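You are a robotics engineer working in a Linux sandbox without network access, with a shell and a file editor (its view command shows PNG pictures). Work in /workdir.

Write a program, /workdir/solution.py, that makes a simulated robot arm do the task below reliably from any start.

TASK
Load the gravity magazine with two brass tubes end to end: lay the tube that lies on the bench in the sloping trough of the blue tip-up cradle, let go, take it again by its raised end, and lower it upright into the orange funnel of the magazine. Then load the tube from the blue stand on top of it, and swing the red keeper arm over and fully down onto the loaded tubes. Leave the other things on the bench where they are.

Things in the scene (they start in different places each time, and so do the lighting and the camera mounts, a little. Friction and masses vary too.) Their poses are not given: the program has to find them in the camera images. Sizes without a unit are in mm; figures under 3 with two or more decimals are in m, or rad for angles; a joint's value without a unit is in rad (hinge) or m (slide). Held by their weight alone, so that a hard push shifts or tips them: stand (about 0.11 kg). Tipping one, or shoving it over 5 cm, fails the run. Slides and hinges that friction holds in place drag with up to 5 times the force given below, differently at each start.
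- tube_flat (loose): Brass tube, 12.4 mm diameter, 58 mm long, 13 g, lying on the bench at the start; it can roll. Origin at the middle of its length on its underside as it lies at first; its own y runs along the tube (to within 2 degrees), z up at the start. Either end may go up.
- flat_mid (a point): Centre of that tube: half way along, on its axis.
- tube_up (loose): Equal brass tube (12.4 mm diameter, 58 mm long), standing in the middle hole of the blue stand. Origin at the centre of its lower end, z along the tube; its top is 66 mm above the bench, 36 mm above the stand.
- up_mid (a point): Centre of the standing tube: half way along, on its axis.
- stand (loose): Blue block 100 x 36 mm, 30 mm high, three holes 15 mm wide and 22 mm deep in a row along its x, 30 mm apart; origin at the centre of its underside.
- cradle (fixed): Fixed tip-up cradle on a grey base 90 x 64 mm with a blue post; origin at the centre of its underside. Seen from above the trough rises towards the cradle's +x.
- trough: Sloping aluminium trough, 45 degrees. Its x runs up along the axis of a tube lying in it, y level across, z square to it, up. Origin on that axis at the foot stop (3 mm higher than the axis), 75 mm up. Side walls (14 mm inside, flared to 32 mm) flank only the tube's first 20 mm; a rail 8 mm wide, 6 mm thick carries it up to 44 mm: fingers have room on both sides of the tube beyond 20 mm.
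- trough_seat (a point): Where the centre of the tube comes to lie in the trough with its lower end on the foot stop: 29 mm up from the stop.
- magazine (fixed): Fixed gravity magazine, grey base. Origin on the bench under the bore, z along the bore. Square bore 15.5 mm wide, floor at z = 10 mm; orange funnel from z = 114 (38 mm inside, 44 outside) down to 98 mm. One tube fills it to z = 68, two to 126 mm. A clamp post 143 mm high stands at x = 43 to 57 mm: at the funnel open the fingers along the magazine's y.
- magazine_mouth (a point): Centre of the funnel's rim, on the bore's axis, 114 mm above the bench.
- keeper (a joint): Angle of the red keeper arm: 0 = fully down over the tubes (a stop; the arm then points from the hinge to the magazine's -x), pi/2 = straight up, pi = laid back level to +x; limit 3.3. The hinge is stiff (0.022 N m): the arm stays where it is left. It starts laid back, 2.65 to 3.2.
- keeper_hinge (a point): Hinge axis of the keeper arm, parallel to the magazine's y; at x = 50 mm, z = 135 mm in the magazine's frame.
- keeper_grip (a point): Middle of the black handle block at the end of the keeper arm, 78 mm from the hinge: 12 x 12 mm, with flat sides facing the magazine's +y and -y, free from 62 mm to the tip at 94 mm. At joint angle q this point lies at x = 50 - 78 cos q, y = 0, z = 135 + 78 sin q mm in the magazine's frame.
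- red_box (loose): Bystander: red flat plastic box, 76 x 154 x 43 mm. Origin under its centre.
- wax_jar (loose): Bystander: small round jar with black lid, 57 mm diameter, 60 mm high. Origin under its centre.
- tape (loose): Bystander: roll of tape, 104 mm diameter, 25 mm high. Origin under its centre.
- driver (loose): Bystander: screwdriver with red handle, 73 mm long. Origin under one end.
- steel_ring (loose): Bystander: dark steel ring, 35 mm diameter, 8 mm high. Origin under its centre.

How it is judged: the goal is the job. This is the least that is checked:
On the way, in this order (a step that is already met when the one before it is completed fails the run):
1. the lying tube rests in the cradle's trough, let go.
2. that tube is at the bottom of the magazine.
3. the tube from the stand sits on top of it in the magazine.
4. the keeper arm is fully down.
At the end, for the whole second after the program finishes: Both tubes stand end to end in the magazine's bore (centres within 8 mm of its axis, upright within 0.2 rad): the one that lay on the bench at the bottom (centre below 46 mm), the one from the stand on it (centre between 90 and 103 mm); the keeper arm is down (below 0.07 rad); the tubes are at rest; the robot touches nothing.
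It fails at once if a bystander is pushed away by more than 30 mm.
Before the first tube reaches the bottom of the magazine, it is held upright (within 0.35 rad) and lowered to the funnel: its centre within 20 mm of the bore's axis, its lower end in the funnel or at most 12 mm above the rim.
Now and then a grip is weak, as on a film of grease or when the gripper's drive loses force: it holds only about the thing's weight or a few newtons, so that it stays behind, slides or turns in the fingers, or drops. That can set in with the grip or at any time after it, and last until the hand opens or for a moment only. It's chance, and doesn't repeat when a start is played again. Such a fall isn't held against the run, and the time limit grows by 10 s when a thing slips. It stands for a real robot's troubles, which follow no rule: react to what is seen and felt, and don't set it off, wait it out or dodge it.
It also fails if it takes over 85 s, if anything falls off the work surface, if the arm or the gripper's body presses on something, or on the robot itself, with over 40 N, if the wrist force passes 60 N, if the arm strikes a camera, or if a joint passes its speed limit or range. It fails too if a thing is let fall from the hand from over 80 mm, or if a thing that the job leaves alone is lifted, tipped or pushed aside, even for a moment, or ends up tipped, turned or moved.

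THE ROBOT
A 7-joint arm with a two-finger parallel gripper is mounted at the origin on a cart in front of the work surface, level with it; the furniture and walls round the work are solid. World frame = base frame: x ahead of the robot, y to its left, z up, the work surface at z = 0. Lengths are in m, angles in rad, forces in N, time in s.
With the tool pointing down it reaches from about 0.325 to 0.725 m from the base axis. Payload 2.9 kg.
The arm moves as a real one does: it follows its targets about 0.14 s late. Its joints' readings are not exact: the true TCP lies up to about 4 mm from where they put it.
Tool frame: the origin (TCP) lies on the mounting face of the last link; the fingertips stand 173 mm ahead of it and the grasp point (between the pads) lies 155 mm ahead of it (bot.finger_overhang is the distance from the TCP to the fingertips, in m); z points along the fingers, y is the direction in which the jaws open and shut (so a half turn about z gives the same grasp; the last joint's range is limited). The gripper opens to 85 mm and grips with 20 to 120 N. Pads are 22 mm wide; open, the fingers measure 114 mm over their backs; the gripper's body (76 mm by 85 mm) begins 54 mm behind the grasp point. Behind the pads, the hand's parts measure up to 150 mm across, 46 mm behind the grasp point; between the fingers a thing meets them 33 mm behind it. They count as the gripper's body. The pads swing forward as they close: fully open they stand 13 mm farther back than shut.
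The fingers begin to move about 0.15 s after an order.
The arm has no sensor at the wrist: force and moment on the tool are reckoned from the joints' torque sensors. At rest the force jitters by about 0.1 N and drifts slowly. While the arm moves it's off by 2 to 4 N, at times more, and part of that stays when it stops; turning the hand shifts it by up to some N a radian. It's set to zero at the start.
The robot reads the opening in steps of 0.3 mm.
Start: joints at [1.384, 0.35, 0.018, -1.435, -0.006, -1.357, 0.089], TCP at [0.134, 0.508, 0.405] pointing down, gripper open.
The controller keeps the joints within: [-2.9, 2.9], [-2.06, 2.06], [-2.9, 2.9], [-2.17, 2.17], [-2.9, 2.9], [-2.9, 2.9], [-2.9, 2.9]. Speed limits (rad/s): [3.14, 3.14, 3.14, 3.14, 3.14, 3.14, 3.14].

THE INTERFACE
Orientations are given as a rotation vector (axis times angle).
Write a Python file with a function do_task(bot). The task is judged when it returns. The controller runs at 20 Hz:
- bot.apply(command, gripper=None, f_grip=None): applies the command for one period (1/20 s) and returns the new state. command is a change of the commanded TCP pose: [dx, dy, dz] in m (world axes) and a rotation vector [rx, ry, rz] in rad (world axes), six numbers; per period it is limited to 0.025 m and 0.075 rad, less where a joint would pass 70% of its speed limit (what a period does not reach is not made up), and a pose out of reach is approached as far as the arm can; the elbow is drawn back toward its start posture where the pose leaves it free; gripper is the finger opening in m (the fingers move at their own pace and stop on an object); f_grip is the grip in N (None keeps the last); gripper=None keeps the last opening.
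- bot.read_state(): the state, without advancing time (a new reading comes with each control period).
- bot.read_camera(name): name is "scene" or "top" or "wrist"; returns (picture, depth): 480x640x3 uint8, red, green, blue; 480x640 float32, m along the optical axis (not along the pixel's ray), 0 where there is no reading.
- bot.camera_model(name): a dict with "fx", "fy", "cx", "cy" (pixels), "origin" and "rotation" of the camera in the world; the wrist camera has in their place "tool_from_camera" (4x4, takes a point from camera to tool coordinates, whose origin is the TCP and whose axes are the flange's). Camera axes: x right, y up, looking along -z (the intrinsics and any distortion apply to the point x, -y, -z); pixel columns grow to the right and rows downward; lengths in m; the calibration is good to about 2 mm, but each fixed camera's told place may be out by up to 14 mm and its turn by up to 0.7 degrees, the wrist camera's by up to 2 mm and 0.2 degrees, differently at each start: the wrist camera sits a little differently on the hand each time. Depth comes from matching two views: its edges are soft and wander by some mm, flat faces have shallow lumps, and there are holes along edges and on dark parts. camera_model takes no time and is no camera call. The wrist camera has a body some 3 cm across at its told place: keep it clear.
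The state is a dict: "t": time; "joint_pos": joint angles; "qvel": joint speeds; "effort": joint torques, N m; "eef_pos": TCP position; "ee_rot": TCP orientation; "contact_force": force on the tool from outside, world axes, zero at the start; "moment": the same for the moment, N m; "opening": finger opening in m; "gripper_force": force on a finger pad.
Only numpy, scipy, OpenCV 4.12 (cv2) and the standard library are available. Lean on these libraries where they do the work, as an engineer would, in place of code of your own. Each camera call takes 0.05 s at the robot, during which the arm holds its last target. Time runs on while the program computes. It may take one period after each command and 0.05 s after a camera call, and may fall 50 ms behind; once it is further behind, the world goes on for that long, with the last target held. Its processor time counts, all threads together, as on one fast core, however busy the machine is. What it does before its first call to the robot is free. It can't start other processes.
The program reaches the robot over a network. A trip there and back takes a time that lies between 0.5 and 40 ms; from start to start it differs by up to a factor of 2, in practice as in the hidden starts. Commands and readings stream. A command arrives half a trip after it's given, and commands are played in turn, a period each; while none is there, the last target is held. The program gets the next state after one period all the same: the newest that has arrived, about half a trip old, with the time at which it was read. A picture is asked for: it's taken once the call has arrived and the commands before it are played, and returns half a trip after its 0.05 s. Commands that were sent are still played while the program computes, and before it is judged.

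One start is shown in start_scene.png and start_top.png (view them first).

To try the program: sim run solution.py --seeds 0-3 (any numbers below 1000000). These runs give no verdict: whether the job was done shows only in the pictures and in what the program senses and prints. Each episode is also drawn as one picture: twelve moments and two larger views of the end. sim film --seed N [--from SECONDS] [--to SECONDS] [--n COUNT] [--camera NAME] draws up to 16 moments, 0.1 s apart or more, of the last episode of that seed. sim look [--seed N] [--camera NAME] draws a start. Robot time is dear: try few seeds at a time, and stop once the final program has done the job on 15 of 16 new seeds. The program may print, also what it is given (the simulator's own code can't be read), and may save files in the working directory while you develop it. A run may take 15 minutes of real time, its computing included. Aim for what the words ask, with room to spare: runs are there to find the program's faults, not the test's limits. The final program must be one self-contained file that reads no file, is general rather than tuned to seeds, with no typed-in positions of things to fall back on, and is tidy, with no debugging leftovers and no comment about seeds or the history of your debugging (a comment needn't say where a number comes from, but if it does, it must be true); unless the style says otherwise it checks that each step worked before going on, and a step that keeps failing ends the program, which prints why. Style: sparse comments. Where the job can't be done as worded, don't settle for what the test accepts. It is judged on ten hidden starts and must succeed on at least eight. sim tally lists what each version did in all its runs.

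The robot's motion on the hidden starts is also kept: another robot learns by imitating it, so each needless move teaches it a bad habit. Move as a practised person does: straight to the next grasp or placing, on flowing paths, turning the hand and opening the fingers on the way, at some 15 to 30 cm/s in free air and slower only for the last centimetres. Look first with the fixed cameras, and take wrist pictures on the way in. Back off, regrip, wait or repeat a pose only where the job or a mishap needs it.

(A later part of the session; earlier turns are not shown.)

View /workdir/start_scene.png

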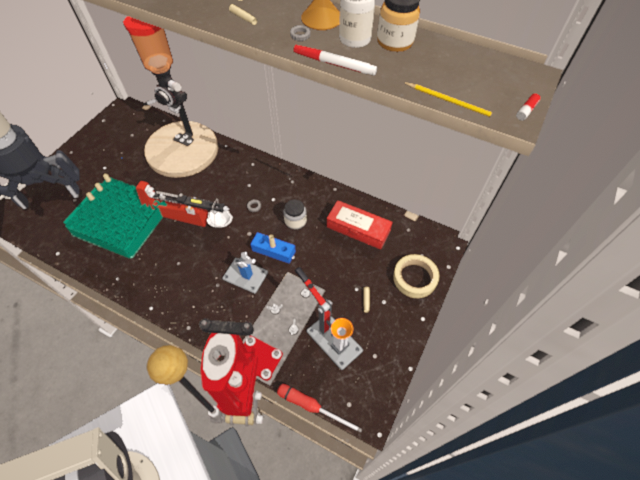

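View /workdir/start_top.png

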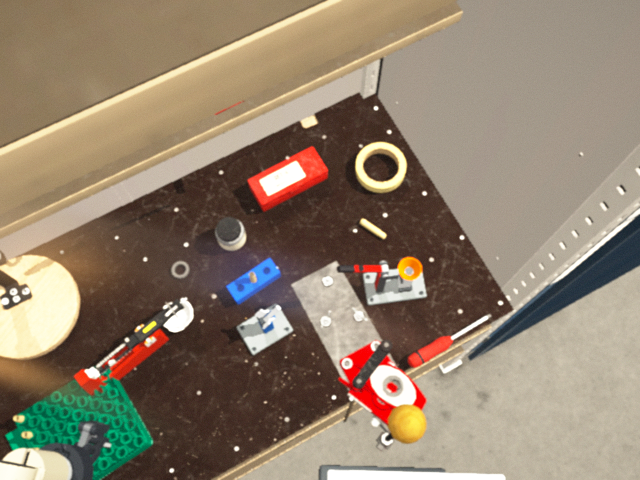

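```bash
cd /workdir && cat -n solution.py | sed -n 1,420p
```

```bash
cd /workdir && cat -n solution.py | sed -n 420,900p
```

```bash
cd /workdir && cat rep.py pv.py dev.sh wrap.txt ed.py sm.sh; ls data; sim tally | tail -40
```

```text
     1	"""Load two brass tubes into the gravity magazine and close its keeper.
     2	
     3	A hand pose is [x, y, z, yaw, tilt, roll] of the grasp point. In the hand's frame x points to the
     4	wrist camera's side, y along the jaws' travel and z from the fingers back to the wrist.
     5	"""
     6	from collections import deque, namedtuple
     7	
     8	import cv2
     9	import numpy as np
    10	from scipy.optimize import least_squares, minimize
    11	from scipy.spatial import cKDTree
    12	from scipy.spatial.transform import Rotation
    13	from scipy.special import comb
    14	
    15	cv2.setNumThreads(1)
    16	
    17	DT = 0.05
    18	FAST, BRISK, SLOW = 0.28, 0.14, 0.07
    19	TCP_SPEED, TURN_SPEED = 0.34, 1.2
    20	GRASP, TIP = 0.155, 0.018
    21	AJAR, GRIP_TUBE, GRIP_KEEPER = 0.032, 25.0, 20.0
    22	TRIES = 5
    23	
    24	LENGTH, RADIUS = 0.058, 0.0062
    25	STAND_TOP, STANDING_TOP = 0.030, 0.066
    26	SLOPE, FOOT_STOP = np.pi / 4, 0.075
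    27	RIM, THROAT, FLOOR = 0.114, 0.098, 0.010
    28	HINGE, HANDLE = np.array([0.050, 0, 0.135]), 0.078
    29	
    30	UP = np.array([0.0, 0.0, 1.0])
    31	PINCH = -0.012 * UP
    32	FLIP = np.diag([1.0, -1.0, -1.0])
    33	
    34	# Spheres (x, y, z, radius) that cover the hand with its fingers ajar.
    35	HAND = np.array([
    36	    [0, .016, -.006, .012], [0, -.016, -.006, .012], [0, .028, .025, .020], [0, -.028, .025, .020],
    37	    [0, .045, .060, .022], [0, -.045, .060, .022], [0, .038, .085, .021], [0, -.038, .085, .021],
    38	    [0, 0, .085, .040], [0, 0, .125, .042], [0, 0, .170, .042], [0, 0, .230, .042],
    39	    [.076, -.016, .124, .024]])
    40	# Spheres (outward, left, up, radius) about the wrist joint: its housing and the forearm's end.
    41	WRIST = np.array([[0, .005, 0, .043], [0, .04, 0, .043], [0, .075, 0, .043], [-.07, .053, .025, .045]])
    42	WRIST_BACK, SHOULDER, UPPER_ARM, FOREARM = 0.294, 0.228, 0.424, 0.385
    43	# Spheres (along, left, radius) that cover the upper arm.
    44	UPPER = np.array([[.18, .066, .055], [.23, .066, .055], [.28, .066, .055]])
    45	ARM_RADII = np.r_[WRIST[:, 3], UPPER[:, 2]]
    46	
    47	Tube = namedtuple("Tube", "foot axis")
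    48	Bar = namedtuple("Bar", "middle heading contrast")
    49	
    50	
    51	class Mishap(Exception):
    52	    """A step did not work; it may be tried again."""
    53	
    54	
    55	class Failure(Exception):
    56	    """The job cannot go on."""
    57	
    58	
    59	# ---------------------------------------------------------------- geometry
    60	
    61	def unit(v):
    62	    return v / np.linalg.norm(v, axis=-1, keepdims=True)
    63	
    64	
    65	def wrap(angle):
    66	    return (angle + np.pi) % (2 * np.pi) - np.pi
    67	
    68	
    69	def heading(v):
    70	    return np.arctan2(v[1], v[0])
    71	
    72	
    73	def frame(yaw, tilt=0.0, roll=0.0):
    74	    return Rotation.from_euler("ZYX", [yaw, tilt, roll]).as_matrix()
    75	
    76	
    77	def pose_at(point, angles, held=(0, 0, 0)):
    78	    """The pose that puts the hand's point `held` at the world's `point`."""
    79	    return np.r_[point - frame(*angles) @ held, angles]
    80	
    81	
    82	def shifted(pose, offset):
    83	    return pose + np.r_[offset, 0, 0, 0]
    84	
    85	
    86	def backed(pose, distance):
    87	    return shifted(pose, distance * frame(*pose[3:])[:, 2])
    88	
    89	
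    90	def reachable_yaw(yaw, point):
    91	    """The same yaw, counted within the last joint's range for a hand at `point`."""
    92	    return heading(point) + wrap(yaw - heading(point))
    93	
    94	
    95	def lean_of(held):
    96	    """Angle of a held tube to the fingers; a hand tilted by minus this holds it upright."""
    97	    return np.arctan2(held.axis[0], held.axis[2])
    98	
    99	
   100	def end_grasp(tube, yaw, tilt, depth):
   101	    """The pose with the fingertips `depth` down from the tube's upper end."""
   102	    return pose_at(tube.foot + (LENGTH - depth) * tube.axis, (yaw, tilt, 0), -TIP * UP)
   103	
   104	
   105	def box_distance(points, boxes):
   106	    """Signed distance to the nearest of some boxes (x0, x1, y0, y1, z0, z1)."""
   107	    low, high = boxes[:, 0::2], boxes[:, 1::2]
   108	    out = np.maximum(low - points[:, None], points[:, None] - high)
   109	    return (np.linalg.norm(np.maximum(out, 0), axis=2) + np.minimum(out.max(2), 0)).min(1)
   110	
   111	
   112	def box_points(boxes, step=0.008):
   113	    sides = [[np.linspace(a, b, int((b - a) / step) + 2) for a, b in box.reshape(3, 2)] for box in boxes]
   114	    return np.vstack([np.stack(np.meshgrid(*s), -1).reshape(-1, 3) for s in sides])
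   115	
   116	
   117	def fit(residual, guess, scale=0.001):
   118	    return least_squares(lambda x: residual(x) / scale, guess, loss="soft_l1", x_scale="jac",
   119	                         ftol=1e-3, max_nfev=15).x
   120	
   121	
   122	def thinned(points, count):
   123	    return points[::len(points) // count + 1].astype(float)
   124	
   125	
   126	class Cradle:
   127	    BODY = np.array([[-45, 45, -32, 32, -8, 8], [-5.5, 17, -9, 9, 8, 64]]) / 1e3
   128	    TROUGH = np.array([[0, 44, -4, 4, -12.2, -6.2], [-3, 20, -7, 7, -14, -9], [-3, 0, -7, 7, -9, 3],
   129	                       [0, 20, 7, 9.5, -9, 3], [0, 20, -9.5, -7, -9, 3],
   130	                       [0, 20, 9.5, 13, 2.5, 6.5], [0, 20, -13, -9.5, 2.5, 6.5],
   131	                       [0, 20, 13, 16, 6, 9.5], [0, 20, -16, -13, 6, 9.5]]) / 1e3
   132	
   133	    def __init__(self, origin, yaw):
   134	        self.origin, self.yaw = origin, yaw
   135	        self.rot, self.trough = frame(yaw), frame(yaw, -SLOPE)
   136	        self.stop = origin + FOOT_STOP * UP
   137	
   138	    def distance(self, points):
   139	        return np.minimum(box_distance((points - self.origin) @ self.rot, self.BODY),
   140	                          box_distance((points - self.stop) @ self.trough, self.TROUGH))
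   141	
   142	    def outline(self):
   143	        return np.vstack([box_points(self.BODY[1:]) @ self.rot.T + self.origin,
   144	                          box_points(self.TROUGH) @ self.trough.T + self.stop])
   145	
   146	
   147	class Magazine:
   148	    BODY = np.array([[-13, 13, -13, 13, 10, 100], [-19, 19, -19, 19, 108, 114],
   149	                     [43, 57, -13, 13, 10, 143]]) / 1e3
   150	    KEEPER = np.array([[-62, 0, -5, 5, -4, 4], [-94, -62, -6, 6, -6, 6]]) / 1e3
   151	
   152	    def __init__(self, origin, yaw, angle):
   153	        self.origin, self.yaw, self.angle = origin, yaw, angle
   154	        self.rot, self.keeper = frame(yaw), frame(yaw, angle)
   155	        self.hinge = origin + self.rot @ HINGE
   156	
   157	    def handle(self, angle, reach=HANDLE):
   158	        return self.hinge - reach * frame(self.yaw, angle)[:, 0]
   159	
   160	    def keeper_distance(self, points):
   161	        return box_distance((points - self.hinge) @ self.keeper, self.KEEPER)
   162	
   163	    def outline(self):
   164	        return np.vstack([box_points(self.BODY) @ self.rot.T + self.origin,
   165	                          box_points(self.KEEPER) @ self.keeper.T + self.hinge])
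   166	
   167	
   168	# ---------------------------------------------------------------- vision
   169	
   170	class View:
   171	    """A picture with its depth as points in the world."""
   172	
   173	    def __init__(self, shot, model, rot, origin):
   174	        self.rgb, self.depth = shot
   175	        self.hue, self.sat, self.val = cv2.split(cv2.cvtColor(self.rgb, cv2.COLOR_RGB2HSV))
   176	        self.lens = lens(model)
   177	        step = cv2.morphologyEx(self.depth, cv2.MORPH_GRADIENT, np.ones((3, 3), np.uint8))
   178	        self.solid = (self.depth > 0) & (step < 0.02 * self.depth)
   179	        self.place(rot, origin)
   180	
   181	    def place(self, rot, origin):
   182	        self.rot, self.origin = rot, origin
   183	        self.rays = rot @ np.linalg.inv(self.lens)
   184	        d = self.depth
   185	        u, v = np.arange(d.shape[1], dtype=np.float32), np.arange(d.shape[0], dtype=np.float32)
   186	        self.points = cv2.transform(cv2.merge([u * d, v[:, None] * d, d]), np.c_[self.rays, origin])
   187	        self.z = np.where(d > 0, self.points[..., 2], -1)
   188	
   189	    def level(self):
   190	        """Correct the camera's height and tilt so that the bench lies at z = 0."""
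   191	        p = self.points[::6, ::6][abs(self.z[::6, ::6]) < 0.035]
   192	        rows = np.c_[p[:, :2] - self.origin[:2], np.ones(len(p))]
   193	        keep = np.ones(len(p), bool)
   194	        for tolerance in (0.015, 0.008, 0.005, 0.004):
   195	            plane = np.linalg.lstsq(rows[keep], p[keep, 2], rcond=None)[0]
   196	            keep = abs(rows @ plane - p[:, 2]) < tolerance
   197	        turn = Rotation.from_rotvec([-plane[1], plane[0], 0]).as_matrix()
   198	        self.place(turn @ self.rot, self.origin - plane[2] * UP)
   199	
   200	    def bench(self):
   201	        """Height at which this picture shows the bench."""
   202	        z = self.z[::4, ::4][self.val[::4, ::4] < 130]
   203	        z = z[abs(z) < 0.012]
   204	        return float(np.median(z)) if len(z) > 200 else 0.0
   205	
   206	    def on_plane(self, pixels, z):
   207	        rays = np.c_[pixels, np.ones(len(pixels))] @ self.rays.T
   208	        return self.origin + rays * ((z - self.origin[2]) / rays[:, 2:])
   209	
   210	    def near(self, centre, reach, mask=True):
   211	        box = cv2.inRange(self.points, tuple(centre - reach), tuple(centre + reach))
   212	        return self.points[(box > 0) & self.solid & mask].astype(float)
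   213	
   214	    def plan(self, image, centre, z, cell, size):
   215	        """Resample an image of this view as a map of a level plane about `centre`."""
   216	        corner = np.r_[centre[:2] - cell * (size // 2), z] - self.origin
   217	        warp = self.lens @ self.rot.T @ np.c_[[cell, 0, 0], [0, cell, 0], corner]
   218	        return cv2.warpPerspective(image.astype(np.float32), warp, (size, size),
   219	                                   flags=cv2.INTER_LINEAR | cv2.WARP_INVERSE_MAP)
   220	
   221	    def colour(self, low, high, sat):
   222	        hue = (self.hue >= low) & (self.hue <= high) if low < high else (self.hue >= low) | (self.hue <= high)
   223	        return hue & (self.sat > sat)
   224	
   225	    def brass(self):
   226	        return self.colour(16, 35, 50) & (self.sat < 135) & (self.val > 90)
   227	
   228	    def shiny(self):
   229	        """Brass, also where glare or a highlight has bleached it."""
   230	        return (self.colour(5, 40, 22) & (self.val > 110) | (self.val > 232) & (self.sat < 50)) & (self.sat < 135)
   231	
   232	    def between(self, low, high):
   233	        return (self.z > low) & (self.z < high)
   234	
   235	
   236	def lens(model):
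   237	    return np.array([[model["fx"], 0, -model["cx"]], [0, -model["fy"], -model["cy"]], [0, 0, -1.0]])
   238	
   239	
   240	def blobs(mask, least):
   241	    """Pixels (column, row) of the mask's connected parts, largest first."""
   242	    _, labels, stats, _ = cv2.connectedComponentsWithStats(mask.astype(np.uint8))
   243	    for i in np.argsort(-stats[:, 4]):
   244	        x, y, w, h, area = stats[i]
   245	        if i and area >= least:
   246	            yield np.argwhere(labels[y:y + h, x:x + w] == i)[:, ::-1] + [x, y]
   247	
   248	
   249	def patch(x0, x1, y0, y1, nx, ny):
   250	    return np.stack(np.meshgrid(np.linspace(x0, x1, nx), np.linspace(y0, y1, ny)), -1).reshape(-1, 2) / 1e3
   251	
   252	
   253	def match(chart, seeds, cell, inside, outside, turns):
   254	    """Best contrast and its angle, at each seed, of a figure's darkest inner patch over its brightest outer one."""
   255	    size, angles = len(chart), np.arange(turns) * np.pi / turns
   256	    spin = np.stack([np.c_[np.cos(angles), np.sin(angles)], np.c_[-np.sin(angles), np.cos(angles)]], 1)
   257	
   258	    def mean(part):
   259	        steps = np.rint(part @ spin / cell).astype(int) @ [1, size]
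   260	        return np.take(chart, (seeds @ [1, size])[:, None, None] + steps, mode="clip").mean(2)
   261	
   262	    score = np.min([mean(p) for p in inside], 0) - np.max([mean(p) for p in outside], 0)
   263	    return score.max(1), angles[score.argmax(1)]
   264	
   265	
   266	def spot_lying(view, centre, reach, since=None, relief=0.0, cell=0.002):
   267	    """Brass bars on the bench, best first; with `since`, only those which that earlier view lacks."""
   268	    size = 2 * int((reach + 0.045) / cell) + 1
   269	
   270	    def brass_chart(view):
   271	        red, green, blue = cv2.split(view.rgb.astype(np.float32))
   272	        chart = view.plan(2 * np.minimum(red, green) - 1.5 * blue, centre, 0.008, cell, size)
   273	        return cv2.GaussianBlur(chart, (0, 0), 0.0015 / cell)
   274	
   275	    height = cv2.medianBlur(view.plan(view.z, centre, 0.008, cell, size), 5)
   276	    brass = brass_chart(view) + relief * np.clip(height, 0, 0.022)
   277	    likely = (brass - cv2.GaussianBlur(brass, (0, 0), 0.010 / cell) > 18) & (abs(height - 0.004) < 0.017)
   278	    if since:
   279	        likely &= brass - brass_chart(since) > 25
   280	    seeds = np.argwhere(likely)[:, ::-1]
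   281	    seeds = seeds[np.linalg.norm(seeds - size // 2, axis=1) < reach / cell]
   282	    if not len(seeds):
   283	        return []
   284	    inside = [patch(x - 7, x + 7, 0, 0, 3, 1) for x in (-18, 0, 18)]
   285	    outside = [patch(-22, 22, y, y, 4, 1) for y in (-12, 12)] + [patch(x, x, -6, 6, 1, 3) for x in (-37, 37)]
   286	    score, angle = match(brass, seeds, cell, inside, outside, 24)
   287	    tall = cv2.dilate(height, np.ones((9, 9), np.uint8)) > 0.017
   288	    score[tall[seeds[:, 1], seeds[:, 0]]] *= 0.5
   289	    bars = []
   290	    while score.max() > 25 and len(bars) < 5:
   291	        i = score.argmax()
   292	        bars.append(Bar(np.r_[centre[:2] + (seeds[i] - size // 2) * cell, RADIUS], angle[i], score[i]))
   293	        score[np.linalg.norm(seeds - seeds[i], axis=1) < 0.02 / cell] = 0
   294	    return bars
   295	
   296	
   297	def merge_bars(bars):
   298	    """Bars from both fixed cameras, ranked by their joint contrast."""
   299	    def joint(bar):
   300	        return sum(b.contrast for b in bars if np.linalg.norm(b.middle - bar.middle) < 0.015), bar.contrast
   301	
   302	    return sorted(bars, key=joint, reverse=True)
   303	
   304	
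   305	def spot_blob(view, mask, z, sizes, name):
   306	    """Middle of the largest part of the mask that measures about `sizes` at height z."""
   307	    for pixels in blobs(cv2.morphologyEx(mask.astype(np.uint8), cv2.MORPH_CLOSE, np.ones((3, 3))), 40):
   308	        middle, sides, _ = cv2.minAreaRect(view.on_plane(pixels, z)[:, :2].astype(np.float32) * 1e3)
   309	        if np.all(abs(np.sort(sides) / 1e3 - sizes) < 0.022):
   310	            return np.r_[middle, 0] / 1e3
   311	    raise Failure(f"the {name} is not to be seen")
   312	
   313	
   314	def spot_funnel(view):
   315	    return spot_blob(view, view.colour(8, 27, 130) & view.between(0.07, 0.135), RIM, (0.042, 0.042), "funnel")
   316	
   317	
   318	def spot_stand(view):
   319	    return spot_blob(view, view.colour(95, 120, 110) & view.between(0.018, 0.045), STAND_TOP - 0.003,
   320	                     (0.042, 0.102), "stand")
   321	
   322	
   323	def spot_magazine(views, origin):
   324	    red = np.vstack([v.points[v.colour(172, 6, 120) & v.between(0.12, 0.19)] for v in views]) - origin
   325	    red = red[abs(np.hypot(red[:, 0], red[:, 1]) - 0.09) < 0.035]
   326	    if len(red) < 10:
   327	        raise Failure("the keeper is not to be seen")
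   328	    x, y, z = np.median(red, 0)
   329	    rise = np.arctan2(z - HINGE[2], np.hypot(x, y) - HINGE[0])
   330	    return Magazine(origin, np.arctan2(y, x), np.pi - np.clip(rise, 0, 0.5))
   331	
   332	
   333	def spot_cradle(scene, top, stand):
   334	    """A blue post on a light rectangular base; the trough overhangs the base's +x half."""
   335	    cell, size = 0.0015, 121
   336	    seeds = np.argwhere(np.ones((17, 17))) * 2 + size // 2 - 16
   337	    ring = lambda x, y: np.vstack([patch(-x + 5, x - 5, -y, y, 9, 2), patch(-x, x, -y + 5, y - 5, 2, 7)])
   338	    best = (0, None, None)
   339	    for pixels in blobs(scene.colour(95, 125, 70) & scene.between(0.015, 0.075), 12):
   340	        post = np.median(scene.points[pixels[:, 1], pixels[:, 0]], 0)
   341	        if len(pixels) > 500 or np.linalg.norm((post - stand)[:2]) < 0.055:
   342	            continue
   343	        chart = top.plan(np.minimum(top.rgb[..., 1], 150) * top.between(-0.02, 0.11), post, 0.008, cell, size)
   344	        score, angle = match(chart, seeds, cell, [ring(42, 29)], [ring(48, 35)], 90)
   345	        i = score.argmax()
   346	        if score[i] > best[0]:
   347	            best = (score[i], np.r_[post[:2] + (seeds[i] - size // 2) * cell, 0], angle[i])
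   348	    score, origin, yaw = best
   349	    if score < 35:
   350	        raise Failure("the cradle is not to be seen")
   351	    high = np.vstack([v.points[v.between(0.07, 0.115)] for v in (scene, top)]) - origin
   352	    high = high[np.hypot(high[:, 0], high[:, 1]) < 0.045]
   353	    return Cradle(origin, yaw if (high @ frame(yaw)[:, 0]).sum() > 0 else yaw - np.pi)
   354	
   355	
   356	def fit_tube(points, eye, axis, stiffness=0.002):
   357	    """Both ends, in the order of `axis`, of the part of a tube that points seen from `eye` cover."""
   358	    if len(points) < 60:
   359	        return None
   360	    behind = unit(np.cross(axis, np.cross(points.mean(0) - eye, axis)))
   361	    across = np.array([behind, np.cross(axis, behind)])
   362	    middle, few = points.mean(0) + 0.7 * RADIUS * behind, thinned(points, 300)
   363	
   364	    def line(x):
   365	        return middle + x[:2] @ across, unit(axis + x[2:] @ across)
   366	
   367	    def off(x, p):
   368	        centre, along = line(x)
   369	        return np.linalg.norm(np.cross(p - centre, along), axis=1) - (RADIUS - 0.0004)
   370	
   371	    x = fit(lambda x: np.r_[off(x, few), stiffness * x[2:]], np.zeros(4))
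   372	    on = abs(off(x, points)) < 0.002
   373	    if on.mean() < 0.5:
   374	        return None
   375	    centre, along = line(x)
   376	    return centre + np.percentile((points[on] - centre) @ along, [0.3, 99.7])[:, None] * along
   377	
   378	
   379	def measure_lying(view, near, reach=0.05):
   380	    """The tube that lies near a point: a tinted, shiny ridge of a tube's size."""
   381	    bench, shiny = view.bench(), view.shiny()
   382	    for middle, angle, contrast in spot_lying(view, near, reach, relief=4000.0):
   383	        rot = frame(angle)
   384	        local = cv2.transform(view.points, np.c_[rot.T, -(middle + bench * UP) @ rot])
   385	        around = (cv2.inRange(local, (-0.036, -0.024, -0.012), (0.036, 0.024, 0.022)) > 0) & view.solid
   386	        x, y, z = local[around].T
   387	        body = (abs(y) < 0.009) & (z > -0.001)
   388	        tube = body & shiny[around]
   389	        ends = fit_tube(view.points[around][tube].astype(float), view.origin, rot[:, 0])
   390	        if ends is None or abs(np.linalg.norm(ends[1] - ends[0]) - LENGTH) > 0.010:
   391	            continue
   392	        thirds = [z[tube & (abs(x - at) < 0.008)] for at in (-0.016, 0, 0.016)]
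   393	        crest = min(np.percentile(third, 85) if len(third) else 0 for third in thirds)
   394	        width = np.ptp(np.percentile(y[tube], [3, 97]))
   395	        beside = [z[(abs(x) < 0.022) & (abs(y - side) < 0.006)] for side in (-0.017, 0.017)]
   396	        ground = max([np.percentile(side, 75) for side in beside if len(side)], default=-RADIUS)
   397	        tinted = tube.sum() > 0.6 * body.sum() and view.sat[around][tube].mean() > 5
   398	        if tinted and width > 0.0075 and max(0.0045, ground + 0.002) < crest < 0.012:
   399	            # The tube counts as lying higher if it, or the ground under a finger, is raised.
   400	            lift = max(crest - RADIUS, min(ground + RADIUS, 0.004))
   401	            lift = lift - 0.0005 if lift > 0.002 else 0
   402	            return Bar(np.r_[ends.mean(0)[:2], bench + RADIUS + lift], heading(ends[1] - ends[0]), contrast)
   403	    return None
   404	
   405	
   406	def measure_standing(view, near, reach=0.012):
   407	    """The tube in the stand, from the outline of its top."""
   408	    top = STANDING_TOP + view.bench()
   409	    not_blue = cv2.subtract(view.rgb[..., 2], view.rgb[..., 0]) < 15
   410	    for pixels in blobs(not_blue & (view.val > 110) & view.between(top - 0.058, top + 0.03), 150):
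   411	        shape = view.on_plane(pixels, top)
   412	        heights = view.z[pixels[:, 1], pixels[:, 0]]
   413	        if np.linalg.norm((shape - near)[:, :2], axis=1).min() > reach or not -0.025 < heights.max() - top < 0.008:
   414	            continue
   415	        rot = frame(heading(shape.mean(0) - view.origin))
   416	        (close, left, _), (far, right, _) = np.percentile(shape @ rot, [0.5, 99.5], axis=0)
   417	        if 0.008 < right - left < 0.016 and far - close < 0.045:
   418	            return Tube(rot @ [far - (right - left) / 2, (left + right) / 2, top - LENGTH], UP)
   419	    return None
   420
```

```text
   420	
   421	
   422	def measure_seated(view, cradle):
   423	    """The tube in the trough."""
   424	    points = view.near(cradle.stop + 0.045 * cradle.trough[:, 0], 0.035, view.val > 90)
   425	    local = (points - cradle.stop) @ cradle.trough
   426	    keep = (local[:, 0] > 0.023) & (abs(local[:, 1]) < 0.011) & (abs(local[:, 2] - 0.005) < 0.008)
   427	    ends = fit_tube(points[keep], view.origin, cradle.trough[:, 0], stiffness=0.03)
   428	    if ends is None or abs((ends[1] - cradle.stop) @ cradle.trough[:, 0] - LENGTH) > 0.008:
   429	        return None
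   430	    axis = cradle.trough[:, 0]
   431	    return Tube(ends[1] - LENGTH * axis, axis)
   432	
   433	
   434	def measure_held(view, pose):
   435	    """The tube in the fingers, in the hand's frame; its foot is the end farther from the pads."""
   436	    rot = frame(*pose[3:])
   437	    local = cv2.transform(view.points, np.c_[rot.T, -pose[:3] @ rot])
   438	    slab = cv2.inRange(local, (-0.06, -0.0055, -0.08), (0.06, 0.0055, 0.04)) > 0
   439	    parts = (local[p[:, 1], p[:, 0]] for p in blobs(slab & view.solid & view.shiny(), 150))
   440	    pinched = [p for p in parts if np.linalg.norm(p - PINCH, axis=1).min() < 0.016]
   441	    if not pinched:
   442	        return None
   443	    points = np.vstack(pinched)
   444	    axis = np.linalg.eigh(np.cov((points * [1, 0, 1]).T))[1][:, 2]
   445	    ends = fit_tube(points, (view.origin - pose[:3]) @ rot, axis)
   446	    if ends is None:
   447	        return None
   448	    foot, other = sorted(ends, key=lambda e: -np.linalg.norm(e - PINCH))
   449	    axis = unit((other - foot) * [1, 0, 1])
   450	    # Seen at a grazing angle, the foot's last millimetres have no depth.
   451	    unseen = np.clip(LENGTH - 0.001 - np.linalg.norm(other - foot), 0, 0.001 + 0.005 * axis[2] ** 2)
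   452	    return Tube(foot * [1, 0, 1] - unseen * axis, axis)
   453	
   454	
   455	def measure_cradle(view, cradle, pose):
   456	    cradle = Cradle(np.r_[cradle.origin[:2], view.bench()], cradle.yaw)
   457	    points = thinned(view.near(cradle.origin + 0.06 * UP, np.array([0.06, 0.06, 0.055])), 4000)
   458	    points = points[((points - pose[:3]) @ frame(*pose[3:])[:, 2] < -TIP - 0.006) & (cradle.distance(points) < 0.01)]
   459	    high = points[:, 2] > 0.02
   460	    if (high & ((points - cradle.origin) @ cradle.rot[:, 0] < 0.005)).sum() < 30:
   461	        return None
   462	    points = np.vstack([thinned(points[high], 250), thinned(points[~high], 250)])
   463	    posed = lambda x: Cradle(np.r_[x[:2], cradle.origin[2]], x[2])
   464	    cradle = posed(fit(lambda x: np.r_[posed(x).distance(points), np.full(16, 0.03 * (x[2] - cradle.yaw))],
   465	                       np.r_[cradle.origin[:2], cradle.yaw]))
   466	    return cradle if np.median(abs(cradle.distance(points))) < 0.002 else None
   467	
   468	
   469	def measure_magazine(view, magazine):
   470	    """The magazine, with its funnel and its keeper refitted as far as they are in view."""
   471	    bench = view.bench()
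   472	    origin = np.r_[magazine.origin[:2], bench]
   473	    cone = view.near(origin + 0.106 * UP, np.array([0.035, 0.035, 0.006]), view.colour(6, 20, 125))
   474	    if len(cone) < 400:
   475	        return None
   476	    cone = thinned(cone, 400)
   477	    radius = 0.0197 - 0.69 * (bench + RIM - cone[:, 2])
   478	    origin[:2] = fit(lambda x: np.linalg.norm(cone[:, :2] - x, axis=1) - radius, origin[:2])
   479	    return Magazine(origin, magazine.yaw, magazine.angle)
   480	
   481	
   482	def measure_keeper(view, magazine):
   483	    """The magazine with its keeper refitted to the arm's red part or, seen end on, to the handle."""
   484	    def part(mask, inner, outer, width):
   485	        points = view.near(magazine.hinge + 0.047 * UP, np.array([0.1, 0.1, 0.053]), mask)
   486	        local = (points - magazine.hinge) @ magazine.rot
   487	        reach = np.hypot(local[:, 0], local[:, 2])
   488	        return points[(abs(local[:, 1]) < width) & (reach > inner) & (reach < outer)]
   489	
   490	    points = part(view.colour(170, 6, 90), 0.016, 0.064, 0.016)
   491	    if len(points) < 200:
   492	        points = part(True, 0.064, 0.098, 0.0045)
   493	    if len(points) < 100:
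   494	        return None
   495	    x, y, z = (points.mean(0) - magazine.hinge) @ magazine.rot
   496	    yaw = magazine.yaw + (y / (x + HINGE[0]) if x > 0.02 else 0)
   497	    distance = lambda angle: Magazine(magazine.origin, yaw, angle[0]).keeper_distance(thinned(points, 300))
   498	    angle = fit(distance, [np.pi / 2 + np.arctan2(x, z - 0.005)])
   499	    return Magazine(magazine.origin, yaw, angle[0]) if np.median(abs(distance(angle))) < 0.002 else None
   500	
   501	
   502	def measure_stack(view, magazine):
   503	    """Height of what stands up from the bore into the funnel, or None."""
   504	    points = view.points[view.between(0.1, 0.2) & (view.val > 90)] - magazine.origin
   505	    heights = points[(np.hypot(points[:, 0], points[:, 1]) < 0.0075) & (points[:, 2] > 0.106), 2]
   506	    return np.percentile(heights, 95) if len(heights) > 100 else None
   507	
   508	
   509	def brass_in_bore(view, magazine):
   510	    """Whether a picture from straight above shows a tube down in the bore."""
   511	    if np.linalg.norm((view.origin - magazine.origin)[:2]) > 0.01:
   512	        return False
   513	    spots = view.on_plane(np.argwhere(view.brass())[:, ::-1], magazine.origin[2] + THROAT) - magazine.origin
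   514	    return (np.hypot(spots[:, 0], spots[:, 1]) < 0.0065).sum() > 100
   515	
   516	
   517	# ---------------------------------------------------------------- motion
   518	
   519	class Arm:
   520	    """Follows a lead pose through a smoothing filter, so that consecutive moves flow together."""
   521	    WINDOW = np.hanning(10)[1:-1] / np.hanning(10).sum()
   522	    RESPONSE = np.array([0.03, 0.08, 0.15, 0.24, 0.30, 0.20, 0.0])
   523	
   524	    def __init__(self, bot):
   525	        self.bot, self.state = bot, bot.read_state()
   526	        self.lead = self.pose_of(self.state)
   527	        self.trail = deque([self.lead] * len(self.WINDOW), len(self.WINDOW))
   528	        self.aims = deque([self.lead] * len(self.RESPONSE), len(self.RESPONSE))
   529	        self.sent, self.trim, self.trimming = self.lead, np.zeros(6), True
   530	        self.opening = self.grip = None
   531	        self.holding = False
   532	        self.model = bot.camera_model("wrist")
   533	        mount = self.model["tool_from_camera"]
   534	        self.eye_rot, self.eye = FLIP @ mount[:3, :3], FLIP @ mount[:3, 3] + GRASP * UP
   535	
   536	    @staticmethod
   537	    def pose_of(state):
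   538	        rot = Rotation.from_rotvec(state["ee_rot"]).as_matrix() @ FLIP
   539	        return np.r_[state["eef_pos"] - GRASP * rot[:, 2], Rotation.from_matrix(rot).as_euler("ZYX")]
   540	
   541	    def calibrate(self):
   542	        """Find the wrist camera's true place from the wide open pads."""
   543	        view = View(self.bot.read_camera("wrist"), self.model, self.eye_rot, self.eye)
   544	        p = view.points[cv2.erode(((view.depth > 0) & (view.depth < 0.2)).astype(np.uint8), np.ones((5, 5))) > 0]
   545	        pads = p[abs(p[:, 2] - 0.005) < 0.015]
   546	        faces = [pads[(abs(pads[:, 1] - y) < 0.008) & (abs(pads[:, 0]) < 0.007), 1] for y in (-0.039, 0.039)]
   547	        edges = pads[(abs(abs(pads[:, 1]) - 0.046) < 0.002) & (pads[:, 0] > 0.007), 0]
   548	        if min(map(len, [*faces, edges])) > 50:
   549	            error = [np.median(edges) - 0.0107, np.mean([np.median(f) for f in faces]),
   550	                     np.percentile(p[:, 2], 0.2) + 0.0027]
   551	            self.eye = self.eye - np.clip(error, -0.0025, 0.0025)
   552	
   553	    def look(self):
   554	        """A wrist picture, and the hand's pose when it was taken."""
   555	        before = self.bot.read_state()
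   556	        shot = self.bot.read_camera("wrist")
   557	        self.state = self.bot.read_state()
   558	        share = np.clip(1 - DT / max(self.state["t"] - before["t"], DT), 0, 1)
   559	        pose = self.pose_of(before)
   560	        pose += share * wrap(self.pose_of(self.state) - pose)
   561	        rot = frame(*pose[3:])
   562	        return View(shot, self.model, rot @ self.eye_rot, pose[:3] + rot @ self.eye), pose
   563	
   564	    def sees(self, point):
   565	        """Whether a point is in the wrist camera's picture, above the fingers."""
   566	        pose = self.pose_of(self.state)
   567	        u, v, depth = lens(self.model) @ self.eye_rot.T @ ((point - pose[:3]) @ frame(*pose[3:]) - self.eye)
   568	        return 100 < u / depth < 540 and 90 < v / depth < 260
   569	
   570	    def step(self, lead=None):
   571	        if lead is not None:
   572	            self.lead = lead
   573	        self.trail.append(self.lead)
   574	        self.aims.append(self.WINDOW @ np.array(self.trail))
   575	        pose = self.aims[-1] + self.trim
   576	        new, old = frame(*pose[3:]), frame(*self.sent[3:])
   577	        move = pose[:3] - self.sent[:3] + GRASP * (new - old)[:, 2]
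   578	        self.state = self.bot.apply(np.r_[move, Rotation.from_matrix(new @ old.T).as_rotvec()], self.opening, self.grip)
   579	        self.sent = pose
   580	        if self.trimming:
   581	            self.correct()
   582	        if self.holding and self.state["opening"] < 0.007:
   583	            self.holding = False
   584	            raise Mishap("it slipped from the fingers")
   585	
   586	    def correct(self):
   587	        """In slow motion, work off the steady error that joint friction leaves across the path."""
   588	        travel = self.aims[-1] - self.aims[0]
   589	        if np.linalg.norm(travel[:3]) < 0.03 and np.linalg.norm(travel[3:]) < 0.08:
   590	            error = wrap(self.pose_of(self.state) - self.RESPONSE @ np.array(self.aims))
   591	            error[:3] -= travel[:3] * (error[:3] @ travel[:3]) / (travel[:3] @ travel[:3] + 0.003 ** 2)
   592	            limit = np.repeat([0.002, 0.005], 3)
   593	            self.trim = np.clip(self.trim - 0.15 * np.clip(error, -limit, limit), -4 * limit, 4 * limit)
   594	
   595	    def relax(self):
   596	        """Aim at where the hand is, so that it no longer pushes."""
   597	        self.lead = self.lead + wrap(self.pose_of(self.state) - self.lead)
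   598	        self.trail.extend([self.lead] * 6)
   599	
   600	    def wait(self, seconds):
   601	        for _ in range(round(seconds / DT)):
   602	            self.step()
   603	
   604	    def settle(self):
   605	        self.wait(DT * (len(self.WINDOW) - 2))
   606	
   607	    def centre(self, held, tolerance=0.001):
   608	        """Hold the lead until the hand's point `held` has caught up with it sideways."""
   609	        goal, calm = self.lead[:3] + frame(*self.lead[3:]) @ held, 0
   610	        for _ in range(14):
   611	            pose = self.pose_of(self.state)
   612	            calm = calm + 1 if np.linalg.norm((pose[:3] + frame(*pose[3:]) @ held - goal)[:2]) < tolerance else 0
   613	            if calm == 2:
   614	                break
   615	            self.step()
   616	
   617	    def follow(self, poses, speed, end_speed=None):
   618	        return Route(self, np.vstack([self.lead, poses]), speed, end_speed or speed)
   619	
   620	    def move(self, poses, speed):
   621	        self.follow(poses, speed).run()
   622	
   623	    def advance(self, poses, speed, limit=9.0):
   624	        """Move in and come to rest; on meeting resistance, stop where the hand is and return False."""
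   625	        route = self.follow(poses, speed)
   626	        way = unit(route.poses[-1, :3] - route.poses[-2, :3])
   627	        free = deque([self.state["contact_force"]], 10)
   628	
   629	        def blocked():
   630	            free.append(self.state["contact_force"])
   631	            return (free[0] - free[-1]) @ way > limit
   632	
   633	        route.run(blocked)
   634	        for _ in range(len(self.WINDOW) - 2):
   635	            if route.left or blocked():
   636	                self.relax()
   637	                self.wait(0.2)
   638	                return False
   639	            self.step()
   640	        return True
   641	
   642	    def close(self, grip):
   643	        self.opening, self.grip = 0.0, grip
   644	        self.wait(0.2)
   645	        self.trimming = False
   646	        for _ in range(30):
   647	            before = self.state["opening"]
   648	            self.step()
   649	            if before < 0.02 and before - self.state["opening"] < 0.0004:
   650	                break
   651	        self.trimming = True
   652	        if not 0.009 < self.state["opening"] < 0.016:
   653	            raise Mishap(f"the fingers closed to {self.state['opening'] * 1e3:.0f} mm")
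   654	        self.holding = True
   655	
   656	    def release(self, opening=AJAR):
   657	        self.opening, self.holding = opening, False
   658	        for _ in range(30):
   659	            if self.state["opening"] > 0.017:
   660	                break
   661	            self.step()
   662	
   663	
   664	class Route:
   665	    """A line of poses along which the arm's lead runs; its end can be bent to a new goal on the way."""
   666	
   667	    def __init__(self, arm, poses, speed, end_speed):
   668	        self.arm, self.poses, self.speed, self.end_speed = arm, np.array(poses), speed, end_speed
   669	
   670	    def spans(self):
   671	        """Length of each piece, drawn out where the TCP's or the turn's speed is what limits."""
   672	        turns = Rotation.from_euler("ZYX", self.poses[:, 3:])
   673	        tcp = self.poses[:, :3] + GRASP * turns.as_matrix()[:, :, 2]
   674	        return np.max([np.linalg.norm(np.diff(self.poses[:, :3], axis=0), axis=1),
   675	                       np.linalg.norm(np.diff(tcp, axis=0), axis=1) * self.speed / TCP_SPEED,
   676	                       (turns[1:] * turns[:-1].inv()).magnitude() * self.speed / TURN_SPEED], 0)
   677	
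   678	    @property
   679	    def left(self):
   680	        return self.spans().sum() if len(self.poses) > 1 else 0.0
   681	
   682	    def run(self, until=lambda: False):
   683	        while len(self.poses) > 1 and not until():
   684	            marks = np.r_[0, np.cumsum(self.spans())]
   685	            stride = DT * min(self.speed, np.sqrt(self.end_speed ** 2 + 0.8 * marks[-1]))
   686	            lead = np.array([np.interp(stride, marks, column) for column in self.poses.T])
   687	            self.poses = np.vstack([lead, self.poses[marks > stride]])
   688	            self.arm.step(lead)
   689	
   690	    def bend(self, goal):
   691	        if len(self.poses) == 1:
   692	            self.poses = np.vstack([self.poses, goal])
   693	            return
   694	        marks = np.r_[0, np.cumsum(self.spans())]
   695	        self.poses = self.poses + np.outer(marks / max(marks[-1], 1e-9), goal - self.poses[-1])
   696	
   697	
   698	def spheres(poses, body):
   699	    """Centres of the spheres of `body`, the wrist and the upper arm for an array of poses."""
   700	    rot = Rotation.from_euler("ZYX", poses[:, 3:]).as_matrix()
   701	    hand = poses[:, None, :3] + body[:, :3] @ rot.transpose(0, 2, 1)
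   702	    joint = poses[:, :3] + WRIST_BACK * rot[:, :, 2]
   703	    out = unit(joint * [1, 1, 0])
   704	    axes = np.stack([out, unit(np.cross(rot[:, :, 2], out - 0.3 * UP)), np.broadcast_to(UP, out.shape)], 1)
   705	    reach = joint - SHOULDER * UP
   706	    span = np.linalg.norm(reach, axis=1, keepdims=True)
   707	    rise = np.arcsin(reach[:, 2:] / span) + np.arccos(np.clip(
   708	        (UPPER_ARM ** 2 + span ** 2 - FOREARM ** 2) / (2 * UPPER_ARM * span), -1, 1))
   709	    upper = np.stack([np.cos(rise) * out + np.sin(rise) * UP, np.cross(UP, out)], 1)
   710	    return np.concatenate([hand, joint[:, None] + WRIST[:, :3] @ axes, SHOULDER * UP + UPPER[:, :2] @ upper], 1)
   711	
   712	
   713	def clearance(poses, obstacles):
   714	    """Least gap at each pose, the fingertips aside."""
   715	    return (obstacles.query(spheres(poses, HAND[2:]))[0] - np.r_[HAND[2:, 3], ARM_RADII]).min(1)
   716	
   717	
   718	def plan_path(start, leave, goal, arrive, obstacles, load=None):
   719	    """A short smooth curve that keeps clear of the obstacles; `leave` and `arrive` shape its ends."""
   720	    body = HAND if load is None else np.vstack([HAND, np.r_[load, 0.012]])
   721	    radii = np.r_[body[:, 3], ARM_RADII]
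   722	    s, k = np.linspace(0, 1, 25)[:, None], np.arange(6)
   723	    basis = comb(5, k) * s ** k * (1 - s) ** (5 - k)
   724	    fixed = basis @ (start + np.outer([0, 0.1, 0.5, 0.9, 1, 1], goal - start) * [0, 0, 0, 1, 1, 1])
   725	    line = np.array([start[:3], start[:3] + leave, (2 * start[:3] + goal[:3]) / 3,
   726	                     (start[:3] + 2 * goal[:3]) / 3, goal[:3] + arrive, goal[:3]])
   727	    fixed[:, :3] = basis @ line
   728	    scale, probe = np.array([1, 1, 1, 3, 3, 3]) * 0.1, 1e-5
   729	
   730	    def curves(x):
   731	        return fixed + basis[:, 2:4] @ (x.reshape(-1, 2, 6) * scale)
   732	
   733	    def cost(x):
   734	        paths = curves(x + probe * np.vstack([np.zeros(12), np.eye(12)]))
   735	        centres = spheres(paths.reshape(-1, 6), body).reshape(13, len(s), -1, 3)
   736	        nearest = obstacles.data[obstacles.query(centres[0], eps=0.1)[1]]
   737	        gap = np.minimum(np.linalg.norm(centres - nearest, axis=3), centres[..., 2]) - radii
   738	        effort = ((np.diff(paths, axis=1) * [1, 1, 1, 0.2, 0.4, 0.4]) ** 2).sum((1, 2)) * len(s)
   739	        total = 10 * effort + 400 * (np.maximum(0.03 - gap, 0) ** 2).sum((1, 2))
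   740	        return total[0], (total[1:] - total[0]) / probe
   741	
   742	    lifts = [np.tile([0, 0, height, 0, 0, 0], 2) for height in (0.0, 0.7, 1.4, 2.1)]
   743	    guess = min(lifts, key=lambda x: cost(x)[0])
   744	    return curves(minimize(cost, guess, jac=True, method="L-BFGS-B", options={"maxfun": 20, "ftol": 1e-3}).x)[0]
   745	
   746	
   747	# ---------------------------------------------------------------- the job
   748	
   749	class Job:
   750	    def __init__(self, bot):
   751	        self.bot, self.arm = bot, Arm(bot)
   752	        self.home = self.arm.lead
   753	        self.survey()
   754	        self.arm.calibrate()
   755	
   756	    def fixed_views(self):
   757	        views = []
   758	        for name in ("scene", "top"):
   759	            model = self.bot.camera_model(name)
   760	            rot = Rotation.from_rotvec(model["rotation"]).as_matrix()
   761	            views.append(View(self.bot.read_camera(name), model, rot, model["origin"]))
   762	        return views
   763	
   764	    def survey(self):
   765	        views = self.first_views = self.fixed_views()
   766	        for view in views:
   767	            view.level()
   768	        marks = np.array([[spot_funnel(v), spot_stand(v)] for v in views])
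   769	        funnel, self.stand = marks.mean(0)
   770	        for view, seen in zip(views, marks):
   771	            view.place(view.rot, view.origin + (marks.mean(0) - seen).mean(0))
   772	        self.magazine = spot_magazine(views, funnel)
   773	        self.cradle = spot_cradle(*views, self.stand)
   774	        self.middle = (funnel + self.stand) / 2
   775	        self.bars = merge_bars([bar for v in views for bar in spot_lying(v, self.middle, 0.3)])
   776	        if not self.bars:
   777	            raise Failure("the lying tube is not to be seen")
   778	
   779	        cloud = np.vstack([v.points[::2, ::2][(v.solid & v.between(0.018, 0.7))[::2, ::2]] for v in views])
   780	        cloud = cloud[np.linalg.norm((cloud - self.middle)[:, :2], axis=1) < 0.55]
   781	        cloud = cloud[np.unique(np.floor(cloud / 0.01) @ [1, 1e3, 1e6], return_index=True)[1]]
   782	        off_the_arm = (abs(cloud @ frame(heading(self.home))[:, 1]) > 0.14) | (cloud[:, 2] < 0.15)
   783	        models = cKDTree(np.vstack([self.magazine.outline(), self.cradle.outline()]))
   784	        cloud = cloud[off_the_arm & (models.query(cloud, distance_upper_bound=0.025)[0] > 0.025)]
   785	        undersides = cloud[cloud[:, 2] > 0.4] - 0.02 * UP
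   786	        self.clutter = np.vstack([cloud, undersides, self.stand + np.outer([0.04, 0.053, STANDING_TOP], UP)])
   787	        self.offset = None
   788	
   789	    def register(self, offset):
   790	        """Shift all that the fixed cameras saw to agree with the first wrist picture."""
   791	        if self.offset is None:
   792	            self.offset = offset = offset * [1, 1, 0]
   793	            self.clutter, self.stand = self.clutter + offset, self.stand + offset
   794	            self.cradle = Cradle(self.cradle.origin + offset, self.cradle.yaw)
   795	            self.magazine = Magazine(self.magazine.origin + offset, self.magazine.yaw, self.magazine.angle)
   796	
   797	    def register_in_passing(self, route):
   798	        route.run(lambda: self.arm.sees(self.stand + STANDING_TOP * UP) or route.left < 0.12)
   799	        tube = measure_standing(self.arm.look()[0], self.stand, reach=0.03)
   800	        if tube:
   801	            self.register(tube.foot - self.stand)
   802	            route.bend(shifted(route.poses[-1], self.offset))
   803	
   804	    def obstacles(self):
   805	        return cKDTree(np.vstack([self.clutter, self.magazine.outline(), self.cradle.outline()]),
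   806	                       balanced_tree=False, compact_nodes=False)
   807	
   808	    def route(self, goal, arrive=UP, lift=None, load=None):
   809	        """Draw clear by `lift`, then curve over to come in at the goal from the side `arrive`."""
   810	        leave = 0.025 * unit(lift) if lift is not None else 0.01 * UP
   811	        start = self.arm.lead if lift is None else shifted(self.arm.lead, lift)
   812	        lead_in = min(0.04, 0.4 * np.linalg.norm((goal - start)[:3]))
   813	        obstacles = self.obstacles()
   814	        path = plan_path(start, leave * lead_in / 0.04, goal, lead_in * arrive, obstacles, load)
   815	        room = clearance(path, obstacles)
   816	        if room.min() < min(room[0], 0) - 0.006:
   817	            raise Mishap("there is no clear way")
   818	        self.arm.move(start, BRISK)
   819	        return self.arm.follow(path[1:], FAST, SLOW)
   820	
   821	    def best_pose(self, poses, next_yaw):
   822	        """The pose with least turning and leaning that leaves the hand room."""
   823	        poses = np.array([p for p in poses if abs(p[3] - heading(p)) < 2.65])
   824	        obstacles = self.obstacles()
   825	        room = np.minimum(clearance(poses, obstacles), clearance(shifted(poses, 0.03 * UP), obstacles))
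   826	        turning = abs(poses[:, 3] - self.arm.lead[3]) + abs(poses[:, 3] - next_yaw)
   827	        best = np.argmin(turning + 4 * abs(poses[:, 4:]).sum(1) + 400 * np.maximum(0.012 - room, 0))
   828	        if room[best] < -0.006:
   829	            raise Mishap("there is no room for the hand")
   830	        return poses[best]
   831	
   832	    def cradle_yaw(self):
   833	        """The camera goes on the trough's low side."""
   834	        return reachable_yaw(self.cradle.yaw + np.pi, self.cradle.origin)
   835	
   836	    def magazine_yaw(self):
   837	        """The camera goes on the post's side."""
   838	        return reachable_yaw(self.magazine.yaw, self.magazine.origin)
   839	
   840	    def approach(self, tube, above, measure, name, arrive=UP):
   841	        """Come in over a tube and measure it on the way; `above(tube, gap)` has the fingertips clear by `gap`."""
   842	        arm = self.arm
   843	        arm.opening = AJAR
   844	        route = self.route(above(tube, 0.03), arrive)
   845	        if self.offset is None:
   846	            self.register_in_passing(route)
   847	        route.run()
   848	        found = measure(arm.look()[0])
   849	        arm.move(above(found, 0.018) if found else shifted(arm.lead, -0.012 * arrive), SLOW)
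   850	        found = measure(arm.look()[0]) or found
   851	        if not found:
   852	            arm.wait(0.5)
   853	            found = measure(arm.look()[0])
   854	        if not found:
   855	            raise Mishap(f"{name} is not in sight")
   856	        return found
   857	
   858	    def look_at_held(self, held):
   859	        """Measure the held tube anew; if it can only be felt, keep the last estimate."""
   860	        view, pose = self.arm.look()
   861	        seen = measure_held(view, pose)
   862	        if seen is None and self.arm.state["gripper_force"] < 3:
   863	            self.arm.holding = False
   864	            raise Mishap("the tube is not in the fingers")
   865	        return seen or held, view, pose
   866	
   867	    def pick_lying(self, bar):
   868	        """Take the tube across, off its middle, with the longer end on the camera's side."""
   869	        arm = self.arm
   870	
   871	        def grasp(bar, yaw, tilt, roll):
   872	            yaw += wrap(2 * (bar.heading - yaw)) / 2
   873	            pinch = bar.middle - 0.010 * frame(yaw)[:, 0] + 0.010 * (abs(tilt) + abs(roll)) * UP
   874	            return pose_at(pinch, (yaw, tilt, roll), (0, 0, 0.004 - TIP))
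   875	
   876	        leans = [(t, r) for t in (0, -0.25, 0.25, -0.5, 0.5) for r in (0, -0.1, 0.1, -0.2, 0.2)]
   877	        yaws = [reachable_yaw(bar.heading + half, bar.middle) for half in (0, np.pi)]
   878	        angles = self.best_pose([grasp(bar, yaw, *lean) for yaw in yaws for lean in leans], self.cradle_yaw())[3:]
   879	        above = lambda bar, gap: shifted(grasp(bar, *angles), (0.012 + gap) * UP)
   880	        seen = self.approach(bar, above, lambda view: measure_lying(view, bar.middle), "the lying tube")
   881	        self.register(seen.middle - bar.middle)
   882	        pose = grasp(seen, *angles)
   883	        if not arm.advance([above(seen, 0.006), pose], SLOW):
   884	            arm.move(shifted(arm.lead, 0.003 * UP), SLOW)
   885	            arm.settle()
   886	        arm.close(GRIP_TUBE)
   887	        rot, along = frame(*pose[3:]), frame(pose[3])[:, 0]
   888	        return Tube((seen.middle + LENGTH / 2 * along - pose[:3]) @ rot, -along @ rot)
   889	
   890	    def lay_in_trough(self, held):
   891	        arm = self.arm
   892	
   893	        def fitting_tilt():
   894	            return np.clip(-SLOPE - lean_of(held), 0, SLOPE + 0.15)
   895	
   896	        def laid(height):
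   897	            clear_of_walls = 0.036 - (PINCH - held.foot) @ held.axis
   898	            foot = self.cradle.stop + self.cradle.trough @ [max(0.0035, clear_of_walls), 0, height]
   899	            return pose_at(foot, (self.cradle_yaw(), tilt, 0), held.foot)
   900
```

```text
from common import *
import solution as S
from off import Fake
class Rep:
    def __init__(s,n):
        s.log,s.pics=pickle.load(open(f'data/r{n}.pkl','rb'))
        P=s.pics;s.J=S.Job(Fake({'state':P[0][3],**{p[0]:(p[1],p[2]) for p in P[:3]}}))
    def view(s,i):
        p=s.pics[i];st=[p[3],p[4]]
        class B:
            def read_state(_): return st.pop(0)
            def read_camera(_,n): return p[1]
        s.J.arm.bot=B();return s.J.arm.look()
from common import *
import sys
log,pics=pickle.load(open(f'data/r{sys.argv[1]}.pkl','rb'))
idx=[int(a) for a in sys.argv[2:]] or list(range(3,len(pics)))
ims=[]
for i in idx:
    im=pics[i][1][0][...,::-1].copy();cv2.putText(im,f"p{i} {pics[i][4]['t']:.1f}",(5,25),0,.9,(0,255,0),2);ims.append(im if len(idx)<=9 else cv2.resize(im,(480,360),interpolation=cv2.INTER_AREA))
n=3 if len(idx)<=9 else 4
while len(ims)%n: ims.append(ims[0]*0)
cv2.imwrite('a.png',np.vstack([np.hstack(ims[i:i+n]) for i in range(0,len(ims),n)]))
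#!/bin/bash
cd /workdir; cat solution.py > dev.py; sed "s/__FAULT__/${2:-[]}/" wrap.txt >> dev.py
sim run dev.py --seeds $1 > log.txt
python3 - <<'P'
import re,os
t=open('log.txt').read()
for s,k in re.findall(r'seed (\d+): (?:(?!\nseed ).)*?KEY (\d+)',t,re.S):
    if os.path.exists(f'data/k{k}.pkl'): os.rename(f'data/k{k}.pkl',f'data/r{s}.pkl')
P
cat log.txt >> all_logs.txt
cat log.txt

# ---- dev recorder
import pickle as _pk, traceback as _tb, os as _os
_FAULT = __FAULT__
class _Rec:
    def __init__(s,b): s.b=b; s.log=[]; s.pics=[]; s.ev=[]; s.job=None; s.force_open=0
    def __getattr__(s,n): return getattr(s.b,n)
    def apply(s,c,g=None,f=None):
        if s.force_open>0:
            s.force_open-=1; g=s.fo
        st=s.b.apply(c,g,f); s.log.append((np.array(c),g,st)); return st
    def read_camera(s,n):
        a=s.b.read_state(); r=s.b.read_camera(n); s.pics.append((n,r,s.b.camera_model(n),a,s.b.read_state())); return r
def _fmt(r):
    if isinstance(r,Magazine): return f"Mag {r.origin*1e3} {np.degrees(r.yaw):.1f} q={r.angle:.3f}"
    if isinstance(r,Cradle): return f"Cr {r.origin*1e3} {np.degrees(r.yaw):.1f}"
    if isinstance(r,Tube): return f"Tube {r.foot*1e3} {r.axis*100}"
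    if isinstance(r,Bar): return f"{r[0]*1e3} {np.degrees(r[1]):.1f} c{r[2]:.0f}"
    return str(r)[:60]
_do=do_task
def do_task(bot):
    np.set_printoptions(precision=1,suppress=True,linewidth=200)
    rec=_Rec(bot); g=globals(); calls=[]
    def w(n):
        f=g[n]
        def h(*a,**k):
            r=f(*a,**k); print(f"  {bot.read_state()['t']:5.2f} p{len(rec.pics)-1} {n[8:]}: {_fmt(r)}"); return r
        g[n]=h
    for n in [n for n in g if n.startswith('measure_')]: w(n)
    def wm(cls,n):
        f=getattr(cls,n)
        def h(self,*a,**k):
            arm=self if cls is Arm else self.arm
            t=bot.read_state()['t']; f0=arm.state['contact_force']
            if cls is Job: print(f"{t:5.2f} {n}",*[_fmt(x) for x in a if isinstance(x,Bar)])
            if n=='pick_lying' and 'search' in calls: dump()
            calls.append(n)
            for (name,nth,delay,op,dur) in _FAULT:
                if name==n and calls.count(n)==nth: rec.plan=(t+delay,op,dur)
            r=f(self,*a,**k)
            if cls is Arm:
                e=(arm.pose_of(arm.state)-arm.aims[-1])[:3]*1e3
                print(f"  {t:5.2f}-{bot.read_state()['t']:5.2f} {n} {r} err {e} dF {arm.state['contact_force']-f0} trim {arm.trim[:3]*1e3} open {arm.state['opening']*1e3:.1f}")
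            return r
        setattr(cls,n,h)
    def dump():
        k='%05d'%(abs(bot.camera_model('top')['origin'][0])*1e7%1e5)
        _pk.dump((rec.log,rec.pics),open(f'/workdir/data/k{k}.pkl','wb')); print('KEY',k)
    rec.plan=None
    _ap=rec.apply
    def ap(c,g=None,f=None):
        if rec.plan and bot.read_state()['t']>=rec.plan[0]:
            rec.fo,rec.force_open=rec.plan[1:]; rec.plan=None; print('  ** injected fault')
        return _ap(c,g,f)
    rec.apply=ap
    for n in ('advance','close','release'): wm(Arm,n)
    for n in ('pick_lying','lay_in_trough','take_seated','take_standing','insert','close_keeper','search','swing_keeper','put_down','inspect'):
        if hasattr(Job,n): wm(Job,n)
    _init=Mishap.__init__
    def mi(self,m): print(f"  {bot.read_state()['t']:5.2f} MISHAP {m}"); _init(self,m)
    Mishap.__init__=mi
    try: _do(rec)
    except Exception: print(_tb.format_exc())
    dump()
class Ed:
    def __init__(s): s.s=open('solution.py').read()
    def rep(s,a,b):
        assert s.s.count(a)==1,(s.s.count(a),a); s.s=s.s.replace(a,b)
    def between(s,a,b,new):
        i=s.s.index(a);j=s.s.index(b,i) if b else len(s.s); s.s=s.s[:i]+new+s.s[j:]
    def save(s): open('solution.py','w').write(s.s)
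#!/bin/bash
grep -E 'seed [0-9]+: |peaks|MISHAP|False|Stopped|Both|Traceback|Error|search|inspect|put_down|injected|swing_keeper|: None' log.txt | grep -v -e 'stack: None' | cut -c1-170
ex1.pkl
r0.pkl
r1.pkl
r10.pkl
r11.pkl
r12.pkl
r13.pkl
r14.pkl
r15.pkl
r16.pkl
r17.pkl
r18.pkl
r19.pkl
r2.pkl
r20.pkl
r21.pkl
r22.pkl
r23.pkl
r24.pkl
r3.pkl
r4.pkl
r5.pkl
r6.pkl
r7.pkl
r8.pkl
r9.pkl
s0.pkl
s1.pkl
s10.pkl
s11.pkl
s2.pkl
s3.pkl
s4.pkl
s5.pkl
s6.pkl
s7.pkl
s8.pkl
s9.pkl
versions 1-3: 25 runs
version 4, dev.py: 1 runs, on seeds 0; peak wrist force 16 N, highest fall 36 mm, largest shift of a thing to be left alone 3 mm
version 5, dev.py: 4 runs, on seeds 0-3; peak wrist force 45 N, highest fall 50 mm, largest shift of a thing to be left alone 4 mm
version 6, dev.py: 4 runs, on seeds 2-5; peak wrist force 20 N, highest fall 54 mm, largest shift of a thing to be left alone 4 mm
version 7, dev.py: 4 runs, on seeds 5-8; peak wrist force 21 N, highest fall 53 mm, largest shift of a thing to be left alone 2 mm
version 8, dev.py: 1 runs, on seeds 7; peak wrist force 19 N, highest fall 46 mm, largest shift of a thing to be left alone 2 mm
version 9, dev.py: 2 runs, on seeds 9-10; peak wrist force 60 N, highest fall 70 mm, largest shift of a thing to be left alone 2 mm
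version 10, dev.py: 8 runs, on seeds 11-18; peak wrist force 22 N, highest fall 51 mm, largest shift of a thing to be left alone 5 mm
version 11, dev.py: 4 runs, on seeds 13,15-16,19; peak wrist force 22 N, highest fall 52 mm, largest shift of a thing to be left alone 2 mm
version 12, dev.py: 2 runs, on seeds 19-20; peak wrist force 18 N, highest fall 145 mm, largest shift of a thing to be left alone 2 mm
version 13, dev.py: 2 runs, on seeds 21-22; peak wrist force 50 N, highest fall 97 mm, largest shift of a thing to be left alone 2 mm
version 14, dev.py: 2 runs, on seeds 19-20; peak wrist force 5 N, highest fall 149 mm, largest shift of a thing to be left alone 1 mm
version 15, dev.py: 2 runs, on seeds 23-24; peak wrist force 32 N, highest fall 71 mm, largest shift of a thing to be left alone 2 mm
The program as it stands hasn't run.
```

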